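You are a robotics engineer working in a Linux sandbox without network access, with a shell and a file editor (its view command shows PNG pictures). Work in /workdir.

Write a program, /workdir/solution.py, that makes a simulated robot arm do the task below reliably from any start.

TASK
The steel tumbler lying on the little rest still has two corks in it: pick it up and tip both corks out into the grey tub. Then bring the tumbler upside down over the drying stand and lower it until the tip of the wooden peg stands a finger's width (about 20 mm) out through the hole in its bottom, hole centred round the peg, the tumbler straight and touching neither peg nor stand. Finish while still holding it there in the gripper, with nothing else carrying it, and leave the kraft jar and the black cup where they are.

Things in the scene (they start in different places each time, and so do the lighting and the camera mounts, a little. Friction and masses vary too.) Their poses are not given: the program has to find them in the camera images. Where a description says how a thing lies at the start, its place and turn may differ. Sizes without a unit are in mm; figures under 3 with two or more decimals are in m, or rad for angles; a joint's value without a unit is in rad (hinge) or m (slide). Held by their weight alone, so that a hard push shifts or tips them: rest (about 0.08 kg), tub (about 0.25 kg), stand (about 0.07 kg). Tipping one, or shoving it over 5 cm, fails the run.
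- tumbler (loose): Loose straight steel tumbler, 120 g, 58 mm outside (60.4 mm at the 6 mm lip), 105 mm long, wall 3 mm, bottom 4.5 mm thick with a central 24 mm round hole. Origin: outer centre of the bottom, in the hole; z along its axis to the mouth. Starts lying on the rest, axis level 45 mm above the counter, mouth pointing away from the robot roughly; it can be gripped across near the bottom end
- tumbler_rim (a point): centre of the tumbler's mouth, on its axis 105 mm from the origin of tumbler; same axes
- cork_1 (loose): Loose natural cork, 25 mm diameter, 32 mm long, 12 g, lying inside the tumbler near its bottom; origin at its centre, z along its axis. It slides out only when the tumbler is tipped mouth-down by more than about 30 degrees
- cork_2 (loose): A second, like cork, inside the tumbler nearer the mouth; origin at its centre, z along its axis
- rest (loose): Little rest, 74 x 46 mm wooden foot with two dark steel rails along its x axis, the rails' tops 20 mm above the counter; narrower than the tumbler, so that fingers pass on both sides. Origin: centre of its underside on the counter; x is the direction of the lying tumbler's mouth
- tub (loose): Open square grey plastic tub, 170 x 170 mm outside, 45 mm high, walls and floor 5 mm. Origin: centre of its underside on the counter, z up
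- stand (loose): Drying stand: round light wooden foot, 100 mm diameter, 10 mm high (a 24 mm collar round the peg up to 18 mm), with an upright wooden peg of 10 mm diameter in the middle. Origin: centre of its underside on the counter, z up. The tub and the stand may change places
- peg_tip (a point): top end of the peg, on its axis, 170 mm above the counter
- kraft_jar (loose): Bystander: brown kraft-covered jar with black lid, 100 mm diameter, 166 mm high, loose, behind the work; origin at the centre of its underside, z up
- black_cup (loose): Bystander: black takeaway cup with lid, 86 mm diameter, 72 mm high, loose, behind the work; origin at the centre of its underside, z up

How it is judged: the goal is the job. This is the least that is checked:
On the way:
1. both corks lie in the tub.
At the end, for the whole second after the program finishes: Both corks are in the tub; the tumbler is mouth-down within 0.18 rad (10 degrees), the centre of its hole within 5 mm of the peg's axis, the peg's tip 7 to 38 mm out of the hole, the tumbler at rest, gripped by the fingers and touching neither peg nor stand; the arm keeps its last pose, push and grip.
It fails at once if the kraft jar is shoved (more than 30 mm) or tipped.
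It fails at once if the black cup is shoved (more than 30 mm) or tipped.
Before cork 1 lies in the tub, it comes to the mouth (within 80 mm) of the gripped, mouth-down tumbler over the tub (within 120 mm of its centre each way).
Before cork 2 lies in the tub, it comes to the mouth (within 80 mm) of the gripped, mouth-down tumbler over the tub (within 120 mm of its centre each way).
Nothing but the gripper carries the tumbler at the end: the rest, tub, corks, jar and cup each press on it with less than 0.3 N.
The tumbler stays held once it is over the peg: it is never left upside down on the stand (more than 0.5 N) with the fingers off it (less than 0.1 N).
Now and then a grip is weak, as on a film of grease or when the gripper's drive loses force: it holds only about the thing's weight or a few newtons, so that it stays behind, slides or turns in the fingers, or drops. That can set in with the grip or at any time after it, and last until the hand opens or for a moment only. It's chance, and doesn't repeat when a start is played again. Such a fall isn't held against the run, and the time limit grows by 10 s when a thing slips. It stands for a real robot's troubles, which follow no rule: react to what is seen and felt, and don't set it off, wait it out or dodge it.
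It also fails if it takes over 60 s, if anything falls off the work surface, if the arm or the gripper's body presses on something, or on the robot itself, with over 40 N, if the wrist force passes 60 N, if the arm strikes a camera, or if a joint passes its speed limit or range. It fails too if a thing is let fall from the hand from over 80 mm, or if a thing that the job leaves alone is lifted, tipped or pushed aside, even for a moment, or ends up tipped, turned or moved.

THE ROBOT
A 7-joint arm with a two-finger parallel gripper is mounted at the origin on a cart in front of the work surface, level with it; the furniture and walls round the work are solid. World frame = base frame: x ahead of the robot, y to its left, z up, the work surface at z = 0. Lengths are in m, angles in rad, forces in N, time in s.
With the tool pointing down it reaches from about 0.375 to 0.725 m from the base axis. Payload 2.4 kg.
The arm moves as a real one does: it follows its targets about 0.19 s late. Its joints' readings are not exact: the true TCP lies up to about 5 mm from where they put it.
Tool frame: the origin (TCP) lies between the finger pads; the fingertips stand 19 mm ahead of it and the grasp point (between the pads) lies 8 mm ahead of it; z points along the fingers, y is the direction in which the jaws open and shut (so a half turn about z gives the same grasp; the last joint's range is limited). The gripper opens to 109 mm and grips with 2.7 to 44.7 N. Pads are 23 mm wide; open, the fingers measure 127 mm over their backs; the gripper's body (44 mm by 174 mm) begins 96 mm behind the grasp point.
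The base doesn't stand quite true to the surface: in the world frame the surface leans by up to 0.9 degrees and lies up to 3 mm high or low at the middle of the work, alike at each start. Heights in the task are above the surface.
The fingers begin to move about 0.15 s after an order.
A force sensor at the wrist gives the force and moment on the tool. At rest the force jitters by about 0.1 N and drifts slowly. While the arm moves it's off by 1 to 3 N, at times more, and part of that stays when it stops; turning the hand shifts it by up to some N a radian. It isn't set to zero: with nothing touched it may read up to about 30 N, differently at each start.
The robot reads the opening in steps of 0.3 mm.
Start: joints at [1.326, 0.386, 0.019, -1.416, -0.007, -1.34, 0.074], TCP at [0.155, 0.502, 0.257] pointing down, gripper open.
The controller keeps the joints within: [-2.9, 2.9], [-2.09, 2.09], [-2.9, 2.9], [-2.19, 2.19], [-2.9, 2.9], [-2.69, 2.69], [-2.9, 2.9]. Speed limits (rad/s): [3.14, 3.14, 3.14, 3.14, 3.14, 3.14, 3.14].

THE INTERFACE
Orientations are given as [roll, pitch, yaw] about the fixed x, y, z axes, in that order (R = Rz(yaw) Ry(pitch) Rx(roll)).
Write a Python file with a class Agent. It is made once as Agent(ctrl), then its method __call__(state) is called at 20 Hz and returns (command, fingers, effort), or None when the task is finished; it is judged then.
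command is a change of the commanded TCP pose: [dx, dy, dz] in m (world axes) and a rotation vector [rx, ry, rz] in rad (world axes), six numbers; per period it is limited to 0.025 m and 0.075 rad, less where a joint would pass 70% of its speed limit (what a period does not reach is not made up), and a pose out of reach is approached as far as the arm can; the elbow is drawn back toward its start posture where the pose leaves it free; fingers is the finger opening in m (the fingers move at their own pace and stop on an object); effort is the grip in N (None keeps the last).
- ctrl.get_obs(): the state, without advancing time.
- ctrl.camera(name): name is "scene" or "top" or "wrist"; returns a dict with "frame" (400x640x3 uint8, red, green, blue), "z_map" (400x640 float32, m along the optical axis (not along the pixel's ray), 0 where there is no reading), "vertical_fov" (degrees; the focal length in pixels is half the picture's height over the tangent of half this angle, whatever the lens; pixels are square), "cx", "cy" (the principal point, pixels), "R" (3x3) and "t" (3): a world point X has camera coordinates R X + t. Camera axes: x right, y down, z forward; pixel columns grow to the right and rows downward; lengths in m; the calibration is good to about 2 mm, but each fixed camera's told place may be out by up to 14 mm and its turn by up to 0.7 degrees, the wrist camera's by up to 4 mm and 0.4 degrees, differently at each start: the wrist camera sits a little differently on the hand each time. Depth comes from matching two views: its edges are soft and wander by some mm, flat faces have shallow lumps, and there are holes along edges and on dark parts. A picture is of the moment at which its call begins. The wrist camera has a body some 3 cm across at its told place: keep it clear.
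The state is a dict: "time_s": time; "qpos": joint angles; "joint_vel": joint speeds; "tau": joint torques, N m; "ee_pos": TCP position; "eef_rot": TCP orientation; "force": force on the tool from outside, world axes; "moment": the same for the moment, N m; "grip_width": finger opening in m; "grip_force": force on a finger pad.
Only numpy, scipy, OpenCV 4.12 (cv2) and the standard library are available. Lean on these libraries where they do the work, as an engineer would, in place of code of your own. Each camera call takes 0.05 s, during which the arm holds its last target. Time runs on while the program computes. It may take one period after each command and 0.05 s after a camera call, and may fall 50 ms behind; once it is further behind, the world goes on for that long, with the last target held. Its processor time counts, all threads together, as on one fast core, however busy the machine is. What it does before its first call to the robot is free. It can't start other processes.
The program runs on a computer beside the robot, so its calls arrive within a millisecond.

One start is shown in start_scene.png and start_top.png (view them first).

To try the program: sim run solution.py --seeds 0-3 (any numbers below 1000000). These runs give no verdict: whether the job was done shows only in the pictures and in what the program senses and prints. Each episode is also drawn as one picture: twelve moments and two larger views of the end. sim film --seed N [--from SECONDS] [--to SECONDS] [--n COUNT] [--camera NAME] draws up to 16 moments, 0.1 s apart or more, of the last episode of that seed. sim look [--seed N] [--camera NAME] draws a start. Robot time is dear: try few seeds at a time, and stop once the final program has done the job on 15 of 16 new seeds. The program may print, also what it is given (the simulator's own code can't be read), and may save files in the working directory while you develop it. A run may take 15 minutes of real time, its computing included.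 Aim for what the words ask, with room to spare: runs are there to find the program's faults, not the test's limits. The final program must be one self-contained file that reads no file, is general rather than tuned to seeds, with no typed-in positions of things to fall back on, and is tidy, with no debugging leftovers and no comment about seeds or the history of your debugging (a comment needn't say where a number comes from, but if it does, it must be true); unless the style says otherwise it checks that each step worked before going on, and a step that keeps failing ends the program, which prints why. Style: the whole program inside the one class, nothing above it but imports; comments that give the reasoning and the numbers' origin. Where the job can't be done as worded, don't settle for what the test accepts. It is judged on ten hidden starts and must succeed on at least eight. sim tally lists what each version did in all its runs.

View /workdir/start_scene.png

View /workdir/start_top.png

```bash
cd /workdir; ls -la; sim --help; nproc; python3 -V; python3 -c "import matplotlib"
```

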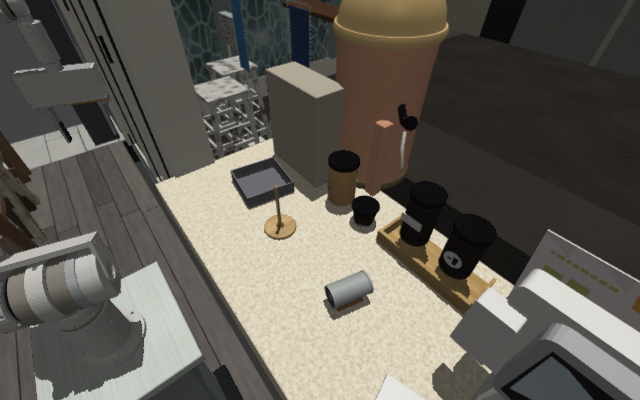

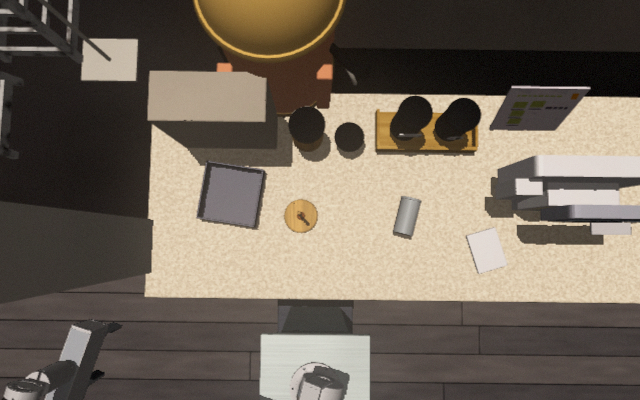

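```text
total 764
drwxr-xr-x  3 agent agent   4096 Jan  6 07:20 .
drwxr-xr-x 23 root  root    4096 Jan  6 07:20 ..
drwxr-xr-x  2 agent agent   4096 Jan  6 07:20 pics
-rw-r--r--  1 agent agent 368683 Jan  1  1970 start_scene.png
-rw-r--r--  1 agent agent 397015 Jan  1  1970 start_top.png
usage: sim [-h] {run,look,film,tally} ...

positional arguments:
  {run,look,film,tally}

options:
  -h, --help            show this help message and exit
4
Python 3.13.15
Traceback (most recent call last):
  File "<string>", line 1, in <module>
    import matplotlib
ModuleNotFoundError: No module named 'matplotlib'
```

```bash
cd /workdir; for c in run look film tally; do sim $c --help; done; ls pics; sim look --seed 1 --camera top; sim look --seed 2 --camera top; sim look --seed 1 --camera wrist; ls pics
```

```text
usage: sim run [-h] [--seeds SEEDS] [--film] program

positional arguments:
  program

options:
  -h, --help     show this help message and exit
  --seeds SEEDS
  --film
usage: sim look [-h] [--seed SEED] [--camera CAMERA]

options:
  -h, --help       show this help message and exit
  --seed SEED
  --camera CAMERA
usage: sim film [-h] [--seed SEED] [--from START] [--to STOP] [--n N]
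                [--camera CAMERA]

options:
  -h, --help       show this help message and exit
  --seed SEED
  --from START
  --to STOP
  --n N
  --camera CAMERA
usage: sim tally [-h] [program]

positional arguments:
  program

options:
  -h, --help  show this help message and exit
picture: /workdir/pics/look_1.png
picture: /workdir/pics/look_2.png
picture: /workdir/pics/look_3.png
look_1.png
look_2.png
look_3.png
```

View /workdir/pics/look_1.png

View /workdir/pics/look_2.png

View /workdir/pics/look_3.png

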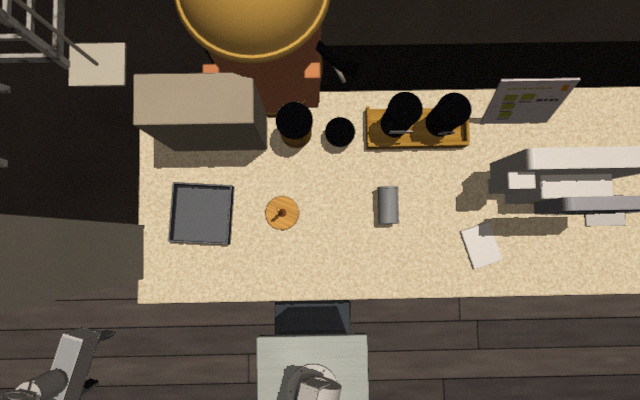

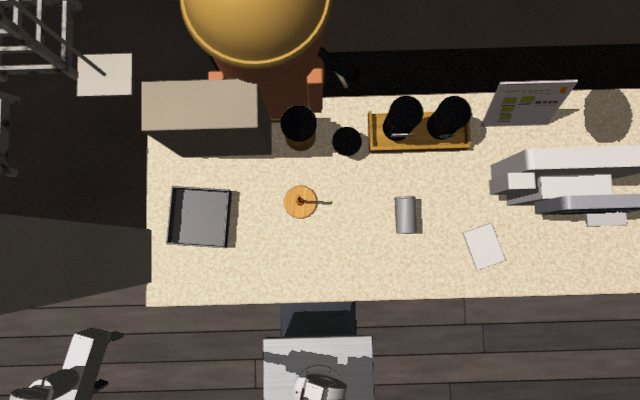

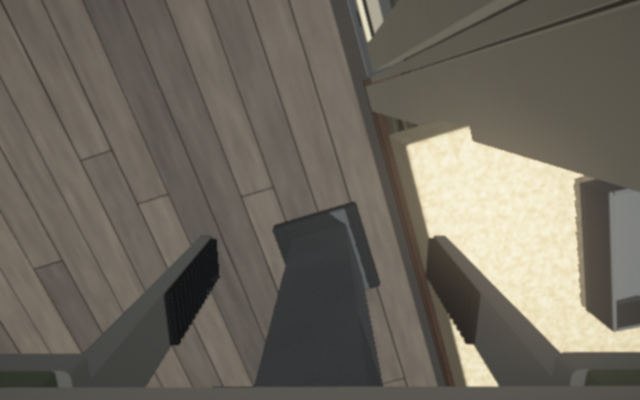

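```bash
mkdir -p /workdir/dev && cd /workdir && cat > dev/probe1.py <<'E'
import numpy as np, pickle
class Agent:
    def __init__(s, ctrl):
        s.c=ctrl; s.log=[]; s.g=s.run()
    def __call__(s, st):
        s.st=st; s.log.append(st)
        return next(s.g,None)
    def run(s):
        print(s.st)
        cams={n:s.c.camera(n) for n in ("scene","top","wrist")}
        for n,c in cams.items(): print(n,{k:v for k,v in c.items() if k not in("frame","z_map")})
        for k in range(3):
            for sg in (1,-1,-1,1):
                for i in range(8):
                    d=np.zeros(6); d[3+k]=0.05*sg*(1.4 if k==2 else .7); d[k]=0.005*sg*(-1 if k==0 else 1)*(.4 if k==0 else 1)
                    yield d,0.109,None
        for i in range(10): yield np.zeros(6),0.109,None
        pickle.dump((cams,s.log),open('dev/p1.pkl','wb'))
E
time sim run dev/probe1.py --seeds 0; ls . dev pics
```

```text
seed 0: ran (6.75 s)
  peaks (forces smoothed over 0.04 s; joint_speed as a share of its limit): {'wrist_N': 3.24, 'joint_speed': 0.42}
  printed:
    {'time_s': 0.0, 'qpos': array([ 1.32365075,  0.38823187,  0.02205411, -1.41923656, -0.00472427,
           -1.33786671,  0.07550943]), 'joint_vel': array([-9.16243696e-04, -4.83847062e-04, -7.74682501e-04,  8.06887629e-06,
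            5.61025258e-04,  2.39660222e-03,  8.69099676e-06]), 'tau': array([  0.06043808, -19.5346469 ,  -0.99395258,   8.40576504,
            -0.37258085,  -0.1101645 ,   0.04837829]), 'ee_pos': array([0.15400688, 0.50146274, 0.25494004]), 'eef_rot': array([-3.13812334,  0.00392345,  1.2696756 ]), 'force': array([  5.22629378,   9.88502091, -16.54720833]), 'moment': array([ 0.24985237, -0.3172383 , -0.11253772]), 'grip_force': 0.0, 'grip_width': 0.10888500000000001}
    scene {'vertical_fov': 66.61389485166261, 'cx': 313.69911425502625, 'cy': 197.27027413574893, 'R': array([[ 0.8195721 , -0.57239893, -0.02571078],
           [-0.40073722, -0.54055635, -0.73973543],
           [ 0.40952565,  0.61656978, -0.67240646]]), 't': array([-0.4569818 ,  0.29666866,  0.71904853])}
    top {'vertical_fov': 44.81359095616799, 'cx': 316.14533758413904, 'cy': 196.27216743429534, 'R': array([[-0.00301417, -0.99998851, -0.00372818],
           [-0.99343805,  0.00342063, -0.11432034],
           [ 0.11433178,  0.00335914, -0.99343694]]), 't': array([0.00619221, 0.58378248, 1.37552297])}
    wrist {'vertical_fov': 57.60126619727662, 'cx': 323.8427763478025, 'cy': 199.0467907381494, 'R': array([[ 0.955188  , -0.29597799, -0.00359342],
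           [-0.2849016 , -0.92259958,  0.26007902],
           [-0.08029295, -0.24740059, -0.96558065]]), 't': array([0.00328407, 0.47326836, 0.55491954])}
seed 0 drawn, picture: /workdir/pics/film_1_0.png
1 run
.:
dev
pics
start_scene.png
start_top.png

dev:
p1.pkl
probe1.py

pics:
film_1_0.png
look_1.png
look_2.png
look_3.png

real	0m19.980s
user	0m0.044s
sys	0m0.013s
```

```bash
cd /workdir && cat > dev/a1.py <<'E'
import numpy as np, pickle, cv2
from scipy.spatial.transform import Rotation as Ro
from scipy.optimize import least_squares
np.set_printoptions(precision=4,suppress=True,linewidth=150)
cams,log=pickle.load(open('dev/p1.pkl','rb'))
Q=np.array([l['qpos'] for l in log]);P=np.array([l['ee_pos'] for l in log]);R=Ro.from_euler('xyz',[l['eef_rot'] for l in log])
print(Q.min(0),Q.max(0))
c=cams['wrist'];R0=R[0].as_matrix()
print('cam in tool',R0.T@(-c['R'].T@c['t']-P[0]));print(R0.T@c['R'].T)
for n in('scene','top'):print(n,-cams[n]['R'].T@cams[n]['t'])
import itertools
def rots(q,sg):
    M=Ro.identity(len(q));out=[]
    for i in range(7):
        a=np.array([0,0,1.]) if i%2==0 else np.array([0,1.,0])
        M=M*Ro.from_rotvec(np.outer(q[:,i]*sg[i],a));out.append(M)
    return out
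res=[]
for sg in itertools.product([1,-1],repeat=7):
    E=rots(Q,sg)[-1].inv()*R
    res.append(((E*E.mean().inv()).magnitude().std()+(E*E.mean().inv()).magnitude().mean(),sg,E.mean().as_rotvec()))
res.sort(key=lambda x:x[0]);print(res[:3])
sg=res[0][1];Ms=[m.as_matrix() for m in rots(Q,sg)]
A=np.concatenate([np.tile([[0],[0],[1.]],(len(Q),1,1))]+[Ms[i][:,:,[0,1,2]] for i in (1,3,5)]+[Ms[2][:,:,:2],Ms[4][:,:,:2]],2).reshape(len(Q)*3,-1)
x,r,rk,sv=np.linalg.lstsq(A,P.ravel(),rcond=1e-7);print(x,r,rk,sv)
def cloud(c):
    z=c['z_map'];f=200/np.tan(np.radians(c['vertical_fov'])/2);v,u=np.mgrid[:400,:640]
    return (np.dstack([(u-c['cx'])*z/f,(v-c['cy'])*z/f,z])-c['t'])@c['R']
ims=[]
for n in('top','scene'):
    X=cloud(cams[n]);ok=cams[n]['z_map']>0
    im=cv2.applyColorMap(np.clip((X[...,2]+.02)/.25*255,0,255).astype('u1'),cv2.COLORMAP_TURBO);im[~ok]=0
    ims.append(np.hstack([cams[n]['frame'][...,::-1],im]))
c=cams['wrist'];im=cv2.applyColorMap(np.clip(c['z_map']/.5*255,0,255).astype('u1'),cv2.COLORMAP_TURBO);ims.append(np.hstack([c['frame'][...,::-1],im]))
cv2.imwrite('dev/v.png',np.vstack(ims))
X=cloud(cams['top'])
for p in [(232,195),(300,215),(407,217),(307,125),(349,137),(207,95),(260,115),(420,130),(515,185),(530,165),(140,225),(100,250),(60,210),(487,250),(300,290)]: print(p,X[p[1],p[0]])
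E
python3 dev/a1.py
```

View /workdir/dev/v.png

View /workdir/pics/film_1_0.png

```text
[ 1.174   0.2473 -0.0819 -1.6364 -0.2203 -1.6242 -0.3523] [ 1.5013  0.5446  0.0994 -1.195   0.1656 -1.0473  0.4877]
cam in tool [ 0.0761 -0.0011 -0.1581]
[[ 0.0007 -0.9666 -0.2563]
 [ 1.      0.0007  0.0001]
 [ 0.0001 -0.2563  0.9666]]
scene [ 0.1989 -0.5446  0.6912]
top [ 0.4227 -0.0004  1.4333]
[(np.float64(7.190914660196342e-16), (1, 1, 1, -1, 1, -1, 1), array([0.    , 0.    , 3.1416])), (np.float64(0.11741385334300172), (1, 1, -1, -1, 1, -1, 1), array([-0.0026,  0.0218,  3.1064])), (np.float64(0.1441162375352567), (-1, -1, -1, 1, 1, 1, 1), array([0.0186, 0.0054, 0.446 ]))]
[ 0.2257  0.      0.0637  0.4676  0.     -0.0316  0.356  -0.     -0.018   0.3195 -0.     -0.0316  0.     -0.018 ] [] 12 [23.3229 23.1092 20.3894  1.187   1.0344  0.9069  0.8499  0.3629  0.2941  0.1676  0.0952  0.0706  0.      0.    ]
(232, 195) [0.5912 0.2533 0.0092]
(300, 215) [0.5311 0.052  0.0122]
(407, 217) [ 0.5246 -0.2631  0.0054]
(307, 125) [0.7574 0.0275 0.178 ]
(349, 137) [ 0.7557 -0.092   0.0481]
(207, 95) [0.7848 0.2552 0.3453]
(260, 115) [0.7353 0.1314 0.3505]
(420, 130) [ 0.7318 -0.2621  0.2206]
(515, 185) [ 0.5892 -0.4976  0.2201]
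(530, 165) [ 0.4227 -0.0004  1.4333]
(140, 225) [ 0.5596  0.8868 -0.9835]
(100, 250) [0.4288 0.4847 0.3488]
(60, 210) [ 0.6355  1.2878 -0.9777]
(487, 250) [ 0.4272 -0.49    0.0181]
(300, 290) [0.3134 0.0522 0.0019]
```

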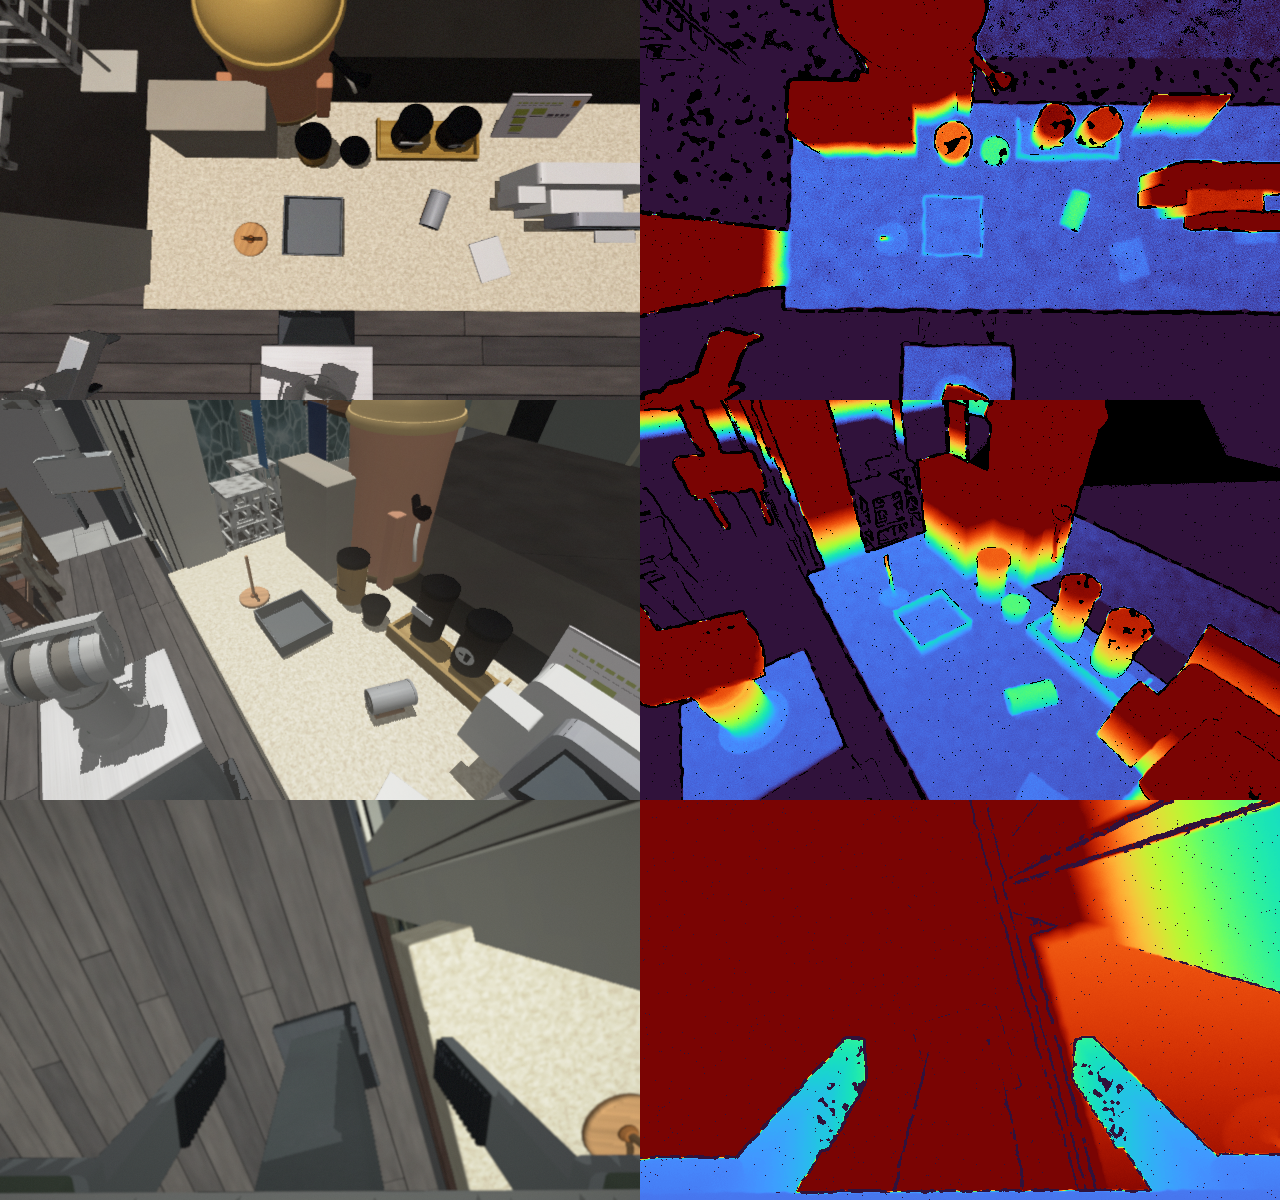

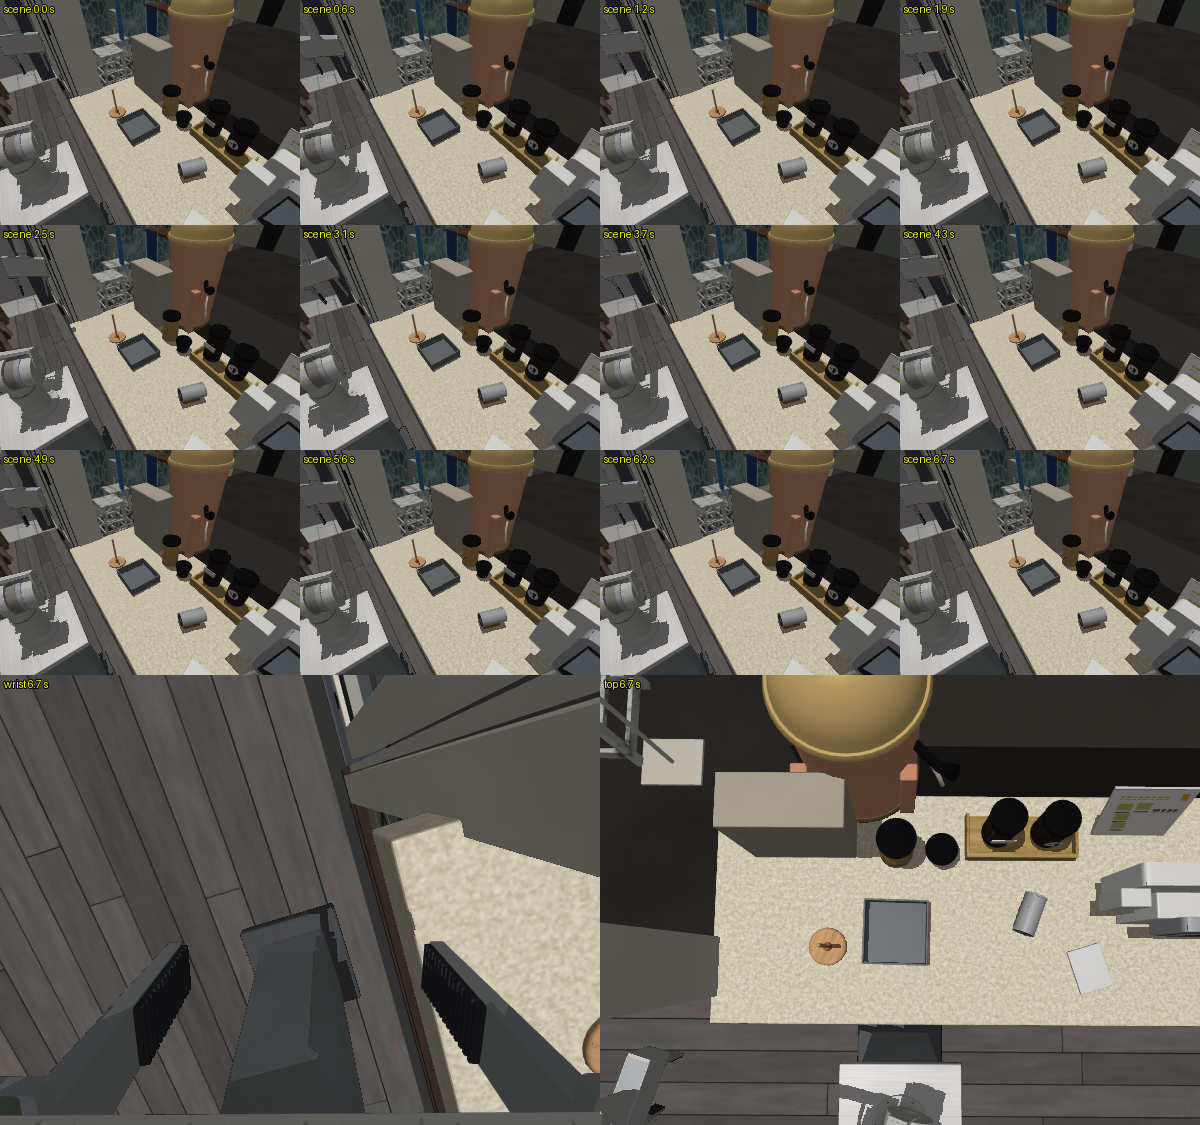

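```bash
cd /workdir && cat > dev/probe2.py <<'E'
import numpy as np, pickle, glob, time
class Agent:
    def __init__(s, ctrl): s.c=ctrl
    def __call__(s, st):
        cams={n:s.c.camera(n) for n in ("scene","top","wrist")}
        n=str(time.time_ns()); print(n)
        pickle.dump((cams,st),open('dev/start_%s.pkl'%n,'wb'))
E
time sim run dev/probe2.py --seeds 1-11 | grep -v peaks | paste -sd' ' | cut -c1-1500
cat > dev/a2.py <<'E'
import numpy as np, pickle, cv2, glob
def cloud(c):
    z=c['z_map'];f=200/np.tan(np.radians(c['vertical_fov'])/2);v,u=np.mgrid[:400,:640]
    return (np.dstack([(u-c['cx'])*z/f,(v-c['cy'])*z/f,z])-c['t'])@c['R']
ims=[]
for f in ['dev/p1.pkl']+sorted(glob.glob('dev/start_*')):
    c=pickle.load(open(f,'rb'))[0]['top']
    x,y=np.meshgrid(np.linspace(.9,.25,260),np.linspace(.55,-.6,460),indexing='ij')
    P=np.dstack([x,y,0*x])@c['R'].T+c['t'];F=200/np.tan(np.radians(c['vertical_fov'])/2)
    im=cv2.remap(c['frame'][...,::-1],(P[...,0]/P[...,2]*F+c['cx']).astype('f4'),(P[...,1]/P[...,2]*F+c['cy']).astype('f4'),1)
    for xx in np.arange(.3,.9,.1):
        for yy in np.arange(-.5,.55,.1): cv2.circle(im,(int((.55-yy)*400),int((.9-xx)*400)),1+(abs(yy)<.01 and abs(xx-.5)<.01)*2,(0,0,255),-1)
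    ims.append(im)
cv2.imwrite('dev/v.png',np.vstack([np.hstack(ims[i:i+3]) for i in range(0,12,3)]))
E
python3 dev/a2.py
```

View /workdir/dev/v.png

```text
seed 1: ran (1.45 s)   printed:     1799220296688856367 seed 2: ran (1.45 s)   printed:     1799220297524243710 seed 3: ran (1.45 s)   printed:     1799220296961676251 seed 4: ran (1.45 s)   printed:     1799220298763601776 seed 5: ran (1.45 s)   printed:     1799220306361120248 seed 6: ran (1.45 s)   printed:     1799220306529663353 seed 7: ran (1.45 s)   printed:     1799220306554113693 seed 8: ran (1.45 s)   printed:     1799220310776424760 seed 9: ran (1.45 s)   printed:     1799220316668780756 seed 10: ran (1.45 s)   printed:     1799220315104351954 seed 11: ran (1.45 s)   printed:     1799220316298560264 11 run

real	0m28.320s
user	0m0.056s
sys	0m0.015s
```

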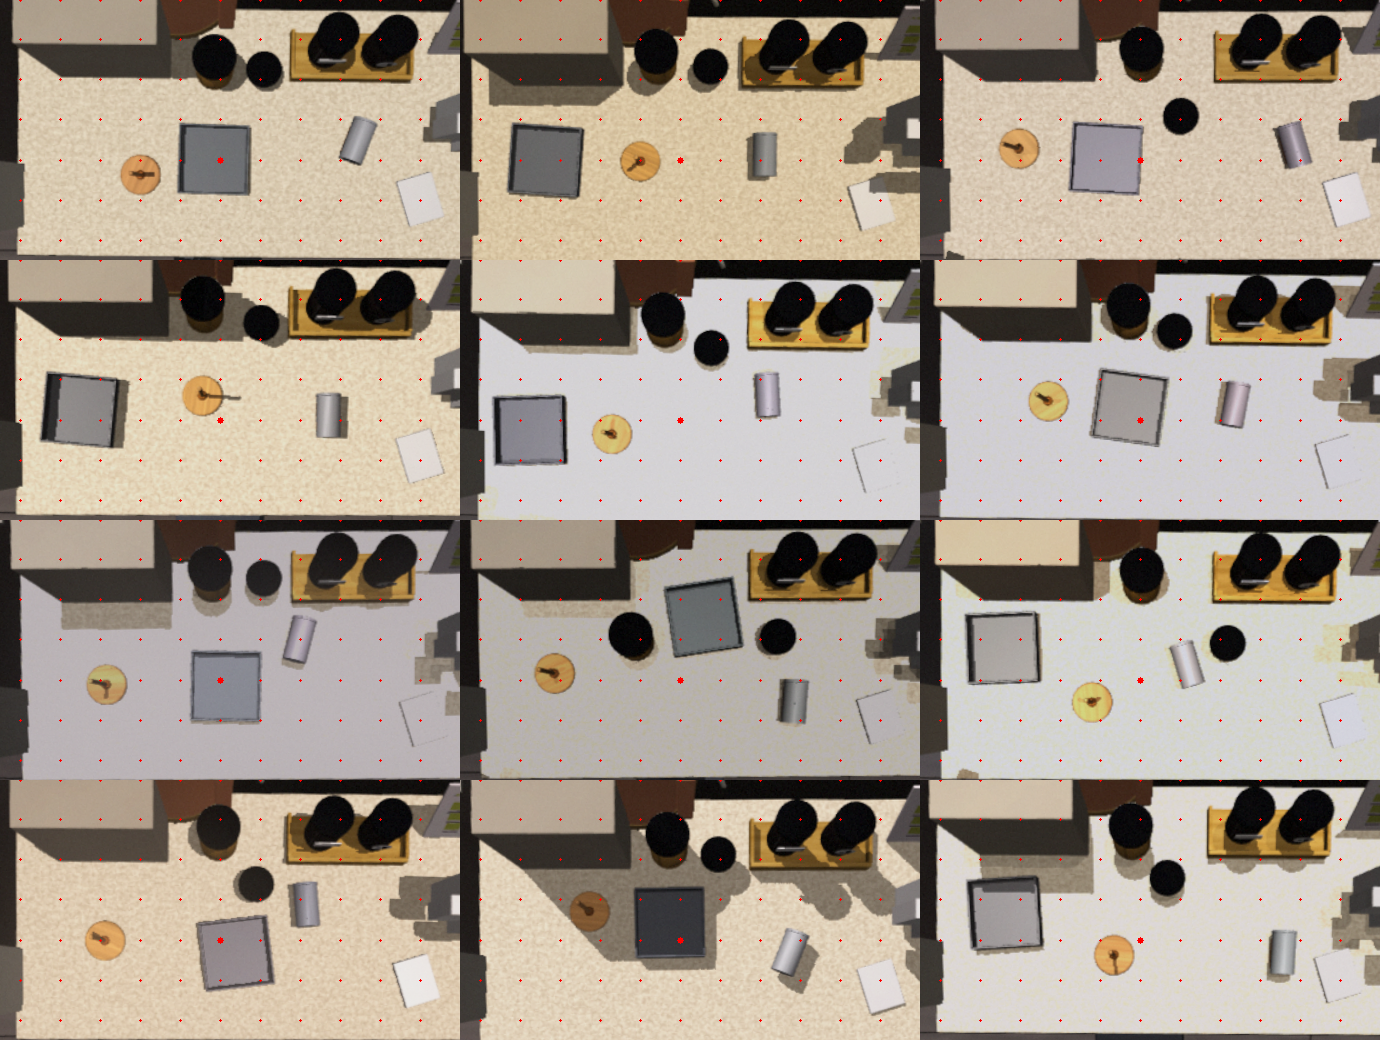

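```bash
cd /workdir && cat > dev/probe3.py <<'E'
import numpy as np, pickle
from scipy.spatial.transform import Rotation as Ro
def rot(h,e): return Ro.from_euler('z',h)*Ro.from_euler('y',-e)*Ro.from_euler('x',np.pi)
class Agent:
    def __init__(s, ctrl):
        s.c=ctrl; s.log=[]; s.g=s.run(); s.pics=[]
    def __call__(s, st):
        s.st=st; r=next(s.g,None)
        if r is not None: s.log.append((st,r[0]))
        return r
    def go(s,w,n):
        a=s.w.copy(); w=np.array(w,float)
        for i in range(1,n+1):
            u=i/n; u=u*u*(3-2*u); b=a+(w-a)*u
            yield np.r_[b[:3]-s.w[:3],(rot(*b[3:])*rot(*s.w[3:]).inv()).as_rotvec()],0.109,None
            s.w=b
        for i in range(16): yield np.zeros(6),0.109,None
        print(np.round(w,3),s.st['ee_pos'].round(4),s.st['qpos'].round(2),s.st['force'].round(1))
        s.pics.append((s.c.camera('wrist'),s.st))
    def run(s):
        s.w=np.r_[s.st['ee_pos'],s.st['eef_rot'][2],0]
        yield from s.go([.15,.42,.30,.9,0],20)
        yield from s.go([.40,.15,.32,-.5,0],35)
        yield from s.go([.52,-.3,.25,-2.7,-.35],50)
        yield from s.go([.52,-.3,.14,-3.4,-.45],25)
        yield from s.go([.52,-.2,.25,-2.6,-.35],25)
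        yield from s.go([.52,0,.3,1.4,-.2],90)
        yield from s.go([.50,0.1,.24,1.4,1.15],35)
        yield from s.go([.47,0.14,.2,1.4,1.15],15)
        pickle.dump((s.log,s.pics),open('dev/p3.pkl','wb'))
E
sim run dev/probe3.py --seeds 0
```

```text
seed 0: ran (22.85 s)
  peaks (forces smoothed over 0.04 s; joint_speed as a share of its limit): {'wrist_N': 1.09, 'joint_speed': 0.39}
  printed:
    [0.15 0.42 0.3  0.9  0.  ] [0.1509 0.4204 0.3025] [ 1.35  0.21 -0.06 -1.53  0.01 -1.4   0.39] [  5.7  10.2 -17. ]
    [ 0.4   0.15  0.32 -0.5   0.  ] [0.4013 0.1504 0.3227] [ 0.69  0.21 -0.32 -1.49  0.07 -1.45  0.87] [  5.4   8.9 -16.9]
    [ 0.52 -0.3   0.25 -2.7  -0.35] [ 0.5213 -0.2995  0.2525] [-0.47  0.5  -0.26 -1.32  0.47 -1.22  1.87] [  4.3   9.  -17.4]
    [ 0.52 -0.3   0.14 -3.4  -0.45] [ 0.521  -0.2998  0.1419] [-0.36  0.47 -0.23 -1.76  0.46 -0.54  2.5 ] [  4.3   9.  -16.6]
    [ 0.52 -0.2   0.25 -2.6  -0.35] [ 0.521  -0.1999  0.2525] [-0.52  0.34  0.07 -1.53  0.3  -1.11  2.03] [  4.6   8.5 -17.5]
    [ 0.52  0.    0.3   1.4  -0.2 ] [5.208e-01 1.000e-04 3.032e-01] [-0.04  0.35  0.34 -1.37 -0.3  -1.53 -1.1 ] [  4.7   9.8 -17. ]
    [0.5  0.1  0.24 1.4  1.15] [0.5008 0.1004 0.2424] [-0.58  0.5   0.31 -1.79  1.04 -1.32 -2.22] [  4.6   9.7 -15.7]
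    [0.47 0.14 0.2  1.4  1.15] [0.4705 0.1402 0.2022] [-0.51  0.51  0.28 -1.94  1.12 -1.22 -2.37] [  4.8   9.9 -15.9]
seed 0 drawn, picture: /workdir/pics/film_13_0.png
1 run
```

```bash
cd /workdir && cat > dev/kin.py <<'E'
import numpy as np
from scipy.spatial.transform import Rotation as Ro
SG=np.array([1,1,1,-1,1,-1,1.]);Q0=np.array([1.326, 0.386, 0.019, -1.416, -0.007, -1.34, 0.074])
OFF=np.array([[0,0,.2257],[0,.0637,0],[0,0,.4676],[0,-.0632,0],[0,0,.356],[0,-.036,0],[0,0,.3195]])
def fk(q):
    R=np.eye(3);p=np.zeros(3);O=[];A=[]
    for i in range(7):
        a=np.eye(3)[2-i%2]*SG[i];O.append(p);A.append(R@a)
        R=R@Ro.from_rotvec(a*q[i]).as_matrix();p=p+R@OFF[i]
    return p,R@np.diag([-1,-1,1]),np.vstack([np.cross(A,p-np.array(O)).T,np.array(A).T])
E
cat > dev/a3.py <<'E'
import sys;sys.path.insert(0,'dev')
from kin import *
import kin,pickle
np.set_printoptions(precision=4,suppress=True,linewidth=150)
log,pics=pickle.load(open('dev/p3.pkl','rb'))
Q=np.array([l['qpos'] for l,_ in log]);P=np.array([l['ee_pos'] for l,_ in log])
kin.OFF[:]=[[0,0,.2257],[0,0,.4676],[0,.0637,0],[0,0,.356],[0,0,0],[0,0,.3195],[0,0,0]]
def rots(q):
    M=Ro.identity(len(q));out=[]
    for i in range(7):
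        M=M*Ro.from_rotvec(np.outer(q[:,i]*SG[i],np.eye(3)[2-i%2]));out.append(M.as_matrix())
    return out
Ms=rots(Q)
A=np.stack([Ms[0][:,:,2],Ms[0][:,:,1],Ms[1][:,:,2],Ms[2][:,:,1],Ms[3][:,:,2],Ms[4][:,:,1],Ms[5][:,:,2],Ms[0][:,:,0],Ms[2][:,:,0],Ms[4][:,:,0]],2).reshape(len(Q)*3,-1)
x=np.linalg.lstsq(A,P.ravel())[0];print(x.round(5).tolist(),abs(A@x-P.ravel()).max())
kin.OFF[:]=[[0,x[1],x[0]],[0,0,x[2]],[0,x[3],0],[0,0,x[4]],[0,x[5],0],[0,0,x[6]],[0,0,0]]
print(fk(Q[-1])[0],P[-1])
for k in (0,.01,.02,.03,.05,.1,.2):
  for W in (np.ones(7),np.r_[1,1,1,1,0,0,0],np.eye(7)[2]):
    q=Q[0].copy();p,R,_=fk(q);out=[]
    for l,d in log:
        p=p+d[:3];R=Ro.from_rotvec(d[3:]).as_matrix()@R
        for it in range(2):
            pp,RR,J=fk(q);e=np.r_[p-pp,Ro.from_matrix(R@RR.T).as_rotvec()];Ji=np.linalg.pinv(J)
            q=q+Ji@e+(it==0)*k*(np.eye(7)-Ji@J)@(W*(Q0-q))
        out.append(q)
    out=np.array(out);print(k,W,np.abs(out[:-4]-Q[4:]).max(0))
for i in range(0,len(Q),8):
    J=fk(Q[i])[2];n=np.linalg.svd(J)[2][-1];n*=np.sign(n[2]);print(i,Q[i].round(2),'null',n.round(2),(n@(Q0-Q[i])).round(2),(n@log[i][0]['joint_vel']).round(3), log[i][0]['force'].round(1))
E
python3 dev/a3.py
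```

View /workdir/pics/film_13_0.png

```text
[0.22571, 0.06368, 0.46765, -0.06323, 0.356, -0.03606, 0.31952, 0.0, 0.0, -0.0] 6.661338147750939e-16
[0.4706 0.1402 0.2023] [0.4706 0.1402 0.2023]
0 [1. 1. 1. 1. 1. 1. 1.] [0.546  0.3049 0.9476 0.1521 0.7109 0.3248 0.5141]
0 [1 1 1 1 0 0 0] [0.546  0.3049 0.9476 0.1521 0.7109 0.3248 0.5141]
0 [0. 0. 1. 0. 0. 0. 0.] [0.546  0.3049 0.9476 0.1521 0.7109 0.3248 0.5141]
0.01 [1. 1. 1. 1. 1. 1. 1.] [0.5031 0.2535 0.8368 0.1341 0.6305 0.2643 0.4662]
0.01 [1 1 1 1 0 0 0] [0.4634 0.2212 0.7492 0.1226 0.575  0.2303 0.4308]
0.01 [0. 0. 1. 0. 0. 0. 0.] [0.3367 0.1427 0.5064 0.0881 0.4097 0.1341 0.3192]
0.02 [1. 1. 1. 1. 1. 1. 1.] [0.4973 0.2417 0.8231 0.133  0.6103 0.2497 0.4539]
0.02 [1 1 1 1 0 0 0] [0.4924 0.1914 0.7065 0.1212 0.5147 0.3354 0.3914]
0.02 [0. 0. 1. 0. 0. 0. 0.] [0.1807 0.0709 0.2581 0.0478 0.221  0.0567 0.1791]
0.03 [1. 1. 1. 1. 1. 1. 1.] [0.4969 0.2402 0.8223 0.1332 0.6075 0.248  0.4523]
0.03 [1 1 1 1 0 0 0] [0.5442 0.1764 0.7898 0.1243 0.484  0.3853 0.3705]
0.03 [0. 0. 1. 0. 0. 0. 0.] [0.0902 0.0333 0.1238 0.0224 0.1051 0.0501 0.0873]
0.05 [1. 1. 1. 1. 1. 1. 1.] [0.4969 0.2422 0.8223 0.1335 0.6109 0.2503 0.4544]
0.05 [1 1 1 1 0 0 0] [0.5808 0.1869 0.8494 0.1301 0.4556 0.4229 0.3506]
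0.05 [0. 0. 1. 0. 0. 0. 0.] [0.1473 0.0281 0.2033 0.0353 0.0748 0.0852 0.0873]
0.1 [1. 1. 1. 1. 1. 1. 1.] [0.4966 0.2446 0.8215 0.1341 0.6152 0.2531 0.4569]
0.1 [1 1 1 1 0 0 0] [0.6033 0.1966 0.8881 0.1368 0.4336 0.441  0.3353]
0.1 [0. 0. 1. 0. 0. 0. 0.] [0.233  0.0594 0.3341 0.0562 0.1283 0.1068 0.1362]
0.2 [1. 1. 1. 1. 1. 1. 1.] [0.4965 0.2449 0.8214 0.1345 0.6158 0.2536 0.4572]
0.2 [1 1 1 1 0 0 0] [0.6073 0.1979 0.9049 0.1408 0.4251 0.4441 0.3393]
0.2 [0. 0. 1. 0. 0. 0. 0.] [0.29   0.0752 0.4283 0.0703 0.1876 0.1128 0.173 ]
0 [ 1.32  0.39  0.02 -1.42 -0.   -1.34  0.08] null [-0.51 -0.12  0.75 -0.13 -0.29  0.01  0.26] -0.0 -0.0 [  5.2   9.9 -16.5]
8 [ 1.33  0.36  0.01 -1.44 -0.   -1.34  0.12] null [-0.52 -0.12  0.75 -0.13 -0.27  0.01  0.25] -0.0 -0.003 [  4.4  10.3 -16.1]
16 [ 1.35  0.27 -0.05 -1.5   0.01 -1.37  0.28] null [-0.56 -0.12  0.75 -0.12 -0.21  0.01  0.2 ] 0.0 0.02 [  4.7  10.3 -17.3]
24 [ 1.36  0.22 -0.07 -1.53  0.02 -1.4   0.38] null [-0.59 -0.12  0.75 -0.12 -0.17  0.01  0.17] 0.0 0.014 [  6.   10.4 -17. ]
32 [ 1.36  0.21 -0.06 -1.53  0.01 -1.4   0.39] null [-0.59 -0.12  0.75 -0.12 -0.17  0.    0.17] -0.0 0.024 [  5.4  10.4 -17. ]
40 [ 1.35  0.21 -0.06 -1.53  0.01 -1.4   0.39] null [-0.59 -0.12  0.75 -0.12 -0.17  0.    0.17] -0.01 0.02 [  5.9  10.3 -17.1]
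48 [ 1.3   0.17 -0.12 -1.57  0.02 -1.39  0.48] null [-0.61 -0.13  0.75 -0.11 -0.15  0.    0.15] -0.01 0.04 [  5.   11.2 -17.2]
56 [ 1.15  0.14 -0.25 -1.6   0.03 -1.4   0.63] null [-0.62 -0.13  0.74 -0.1  -0.13  0.    0.13] -0.03 0.092 [  6.5   8.3 -15.5]
64 [ 0.94  0.17 -0.36 -1.56  0.06 -1.42  0.76] null [-0.6  -0.15  0.75 -0.1  -0.17  0.    0.16] -0.1 0.148 [  6.1   8.5 -16.1]
72 [ 0.77  0.22 -0.4  -1.5   0.09 -1.44  0.85] null [-0.55 -0.17  0.75 -0.11 -0.22  0.01  0.2 ] -0.16 0.148 [  5.3   8.5 -17.3]
80 [ 0.72  0.22 -0.35 -1.49  0.08 -1.45  0.87] null [-0.56 -0.17  0.75 -0.11 -0.22  0.01  0.2 ] -0.22 0.148 [  5.6   9.  -16.9]
88 [ 0.69  0.21 -0.31 -1.49  0.06 -1.45  0.88] null [-0.57 -0.16  0.75 -0.11 -0.2   0.01  0.18] -0.29 0.105 [  5.9   8.8 -16.9]
96 [ 0.63  0.21 -0.29 -1.5   0.07 -1.45  0.91] null [-0.57 -0.15  0.75 -0.11 -0.2   0.01  0.18] -0.33 0.138 [  6.1   8.5 -16.2]
104 [ 0.47  0.25 -0.34 -1.49  0.14 -1.45  1.01] null [-0.55 -0.17  0.75 -0.11 -0.22  0.02  0.21] -0.39 0.154 [  6.6   8.  -17.6]
112 [ 0.22  0.32 -0.4  -1.45  0.25 -1.45  1.15] null [-0.49 -0.19  0.75 -0.11 -0.28  0.06  0.25] -0.43 0.198 [  5.4   7.8 -15.8]
120 [-0.06  0.41 -0.43 -1.38  0.39 -1.43  1.36] null [-0.43 -0.21  0.74 -0.11 -0.35  0.11  0.28] -0.46 0.241 [  5.4   9.2 -15.9]
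128 [-0.27  0.49 -0.43 -1.33  0.49 -1.35  1.59] null [-0.39 -0.21  0.73 -0.11 -0.4   0.15  0.28] -0.49 0.271 [  2.5   7.9 -17.8]
136 [-0.38  0.52 -0.4  -1.3   0.53 -1.28  1.78] null [-0.38 -0.2   0.72 -0.12 -0.43  0.16  0.28] -0.56 0.271 [  3.5   8.2 -15.1]
144 [-0.43  0.52 -0.33 -1.3   0.51 -1.24  1.85] null [-0.39 -0.19  0.72 -0.12 -0.43  0.15  0.28] -0.68 0.231 [  4.3   8.3 -17.3]
152 [-0.47  0.5  -0.27 -1.31  0.47 -1.22  1.87] null [-0.41 -0.17  0.72 -0.12 -0.41  0.14  0.27] -0.8 0.213 [  4.4   9.  -17.3]
160 [-0.49  0.48 -0.22 -1.35  0.45 -1.17  1.92] null [-0.42 -0.16  0.72 -0.13 -0.4   0.13  0.28] -0.92 0.196 [  3.6   8.4 -16.8]
168 [-0.45  0.46 -0.24 -1.53  0.48 -0.93  2.11] null [-0.43 -0.16  0.69 -0.12 -0.43  0.14  0.31] -1.08 0.172 [  4.3   8.3 -17.3]
176 [-0.36  0.46 -0.28 -1.69  0.51 -0.65  2.36] null [-0.4  -0.16  0.62 -0.12 -0.49  0.15  0.39] -1.26 0.19 [  3.2   8.8 -17.6]
184 [-0.34  0.47 -0.27 -1.75  0.5  -0.55  2.47] null [-0.38 -0.15  0.58 -0.12 -0.53  0.15  0.43] -1.37 0.145 [  4.7   9.3 -17.2]
192 [-0.36  0.47 -0.24 -1.75  0.46 -0.54  2.5 ] null [-0.38 -0.14  0.57 -0.12 -0.53  0.14  0.44] -1.45 0.147 [  3.9   8.6 -17.1]
200 [-0.39  0.45 -0.2  -1.76  0.43 -0.56  2.5 ] null [-0.4  -0.13  0.59 -0.12 -0.51  0.13  0.43] -1.51 0.118 [  3.3   9.7 -18.3]
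208 [-0.47  0.39 -0.08 -1.7   0.37 -0.75  2.32] null [-0.48 -0.12  0.67 -0.13 -0.41  0.11  0.34] -1.49 0.055 [  4.8   7.8 -17. ]
216 [-0.51  0.35  0.03 -1.58  0.32 -1.    2.1 ] null [-0.52 -0.11  0.73 -0.13 -0.31  0.09  0.26] -1.45 0.03 [  4.5   8.4 -17.7]
224 [-0.52  0.34  0.07 -1.53  0.3  -1.1   2.03] null [-0.53 -0.11  0.74 -0.13 -0.29  0.08  0.24] -1.44 0.006 [  4.1   8.4 -17. ]
232 [-0.52  0.34  0.07 -1.53  0.3  -1.11  2.03] null [-0.53 -0.1   0.74 -0.13 -0.29  0.08  0.24] -1.44 0.005 [  4.6   8.7 -17. ]
240 [-0.53  0.34  0.07 -1.52  0.3  -1.11  2.02] null [-0.53 -0.1   0.74 -0.13 -0.29  0.08  0.24] -1.44 0.008 [  4.3   9.1 -17.2]
248 [-0.55  0.35  0.11 -1.5   0.3  -1.16  1.92] null [-0.53 -0.1   0.74 -0.13 -0.28  0.08  0.24] -1.44 -0.002 [  4.5   8.6 -16.8]
256 [-0.57  0.38  0.17 -1.43  0.28 -1.27  1.71] null [-0.51 -0.09  0.75 -0.13 -0.28  0.08  0.24] -1.42 -0.019 [  4.7   7.7 -16.8]
264 [-0.58  0.43  0.25 -1.34  0.22 -1.41  1.44] null [-0.49 -0.07  0.76 -0.14 -0.29  0.07  0.25] -1.38 -0.074 [  4.6   9.2 -15.7]
272 [-0.55  0.49  0.34 -1.24  0.11 -1.57  1.12] null [-0.47 -0.06  0.77 -0.14 -0.3   0.05  0.27] -1.34 -0.088 [  4.4   8.3 -16.3]
280 [-0.49  0.52  0.42 -1.17 -0.01 -1.69  0.76] null [-0.45 -0.04  0.78 -0.14 -0.29  0.01  0.28] -1.29 -0.144 [  6.2   8.1 -17.4]
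288 [-0.4   0.53  0.48 -1.16 -0.14 -1.75  0.36] null [-0.45 -0.02  0.78 -0.14 -0.28 -0.02  0.29] -1.23 -0.205 [  5.8   8.8 -16.8]
296 [-0.32  0.5   0.52 -1.2  -0.24 -1.74 -0.03] null [-0.47 -0.02  0.78 -0.14 -0.26 -0.05  0.28] -1.18 -0.233 [  5.2   8.4 -16. ]
304 [-0.26  0.45  0.53 -1.27 -0.31 -1.68 -0.41] null [-0.49 -0.02  0.78 -0.13 -0.24 -0.07  0.26] -1.12 -0.259 [  6.2  10.6 -16.2]
312 [-0.21  0.4   0.52 -1.33 -0.33 -1.62 -0.73] null [-0.51 -0.02  0.78 -0.13 -0.22 -0.07  0.25] -1.06 -0.262 [  5.4  10.1 -17. ]
320 [-0.16  0.36  0.49 -1.37 -0.33 -1.56 -0.96] null [-0.53 -0.03  0.77 -0.13 -0.21 -0.07  0.23] -0.99 -0.248 [  5.3   9.2 -16.8]
328 [-0.11  0.35  0.43 -1.38 -0.32 -1.54 -1.06] null [-0.54 -0.04  0.77 -0.13 -0.21 -0.06  0.23] -0.91 -0.219 [  4.8  10.2 -16.9]
336 [-0.07  0.35  0.37 -1.37 -0.31 -1.53 -1.09] null [-0.54 -0.06  0.77 -0.13 -0.21 -0.06  0.23] -0.83 -0.192 [  5.2   9.7 -16.6]
344 [-0.03  0.36  0.31 -1.36 -0.29 -1.52 -1.1 ] null [-0.53 -0.07  0.77 -0.13 -0.22 -0.06  0.23] -0.75 -0.117 [  4.8   9.5 -17.2]
352 [-0.07  0.33  0.28 -1.39 -0.12 -1.45 -1.2 ] null [-0.54 -0.07  0.76 -0.13 -0.22 -0.02  0.22] -0.7 -0.134 [  5.2  11.  -17. ]
360 [-0.26  0.31  0.26 -1.5   0.28 -1.31 -1.49] null [-0.56 -0.08  0.76 -0.13 -0.21  0.07  0.21] -0.7 -0.114 [  6.1   9.5 -16.2]
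368 [-0.47  0.37  0.28 -1.66  0.73 -1.26 -1.89] null [-0.55 -0.06  0.75 -0.12 -0.21  0.18  0.19] -0.69 -0.051 [  5.8   9.1 -16.5]
376 [-0.58  0.48  0.31 -1.77  0.99 -1.3  -2.17] null [-0.53 -0.04  0.75 -0.12 -0.21  0.27  0.18] -0.67 -0.037 [  4.7   9.6 -15.8]
384 [-0.58  0.5   0.32 -1.79  1.04 -1.31 -2.22] null [-0.52 -0.03  0.75 -0.11 -0.21  0.29  0.17] -0.66 -0.036 [  5.    9.7 -15.7]
392 [-0.58  0.5   0.31 -1.79  1.04 -1.32 -2.22] null [-0.52 -0.03  0.75 -0.11 -0.21  0.29  0.17] -0.66 -0.026 [  4.6   9.7 -15.7]
400 [-0.57  0.5   0.31 -1.82  1.06 -1.29 -2.25] null [-0.53 -0.04  0.75 -0.11 -0.2   0.29  0.17] -0.66 -0.018 [  4.6   9.1 -15.9]
408 [-0.53  0.51  0.3  -1.92  1.11 -1.22 -2.35] null [-0.53 -0.03  0.74 -0.11 -0.18  0.31  0.16] -0.68 -0.048 [  3.9   9.6 -16.4]
416 [-0.51  0.51  0.29 -1.94  1.12 -1.21 -2.37] null [-0.53 -0.04  0.74 -0.11 -0.18  0.31  0.16] -0.68 -0.046 [  5.    9.7 -15.8]
```

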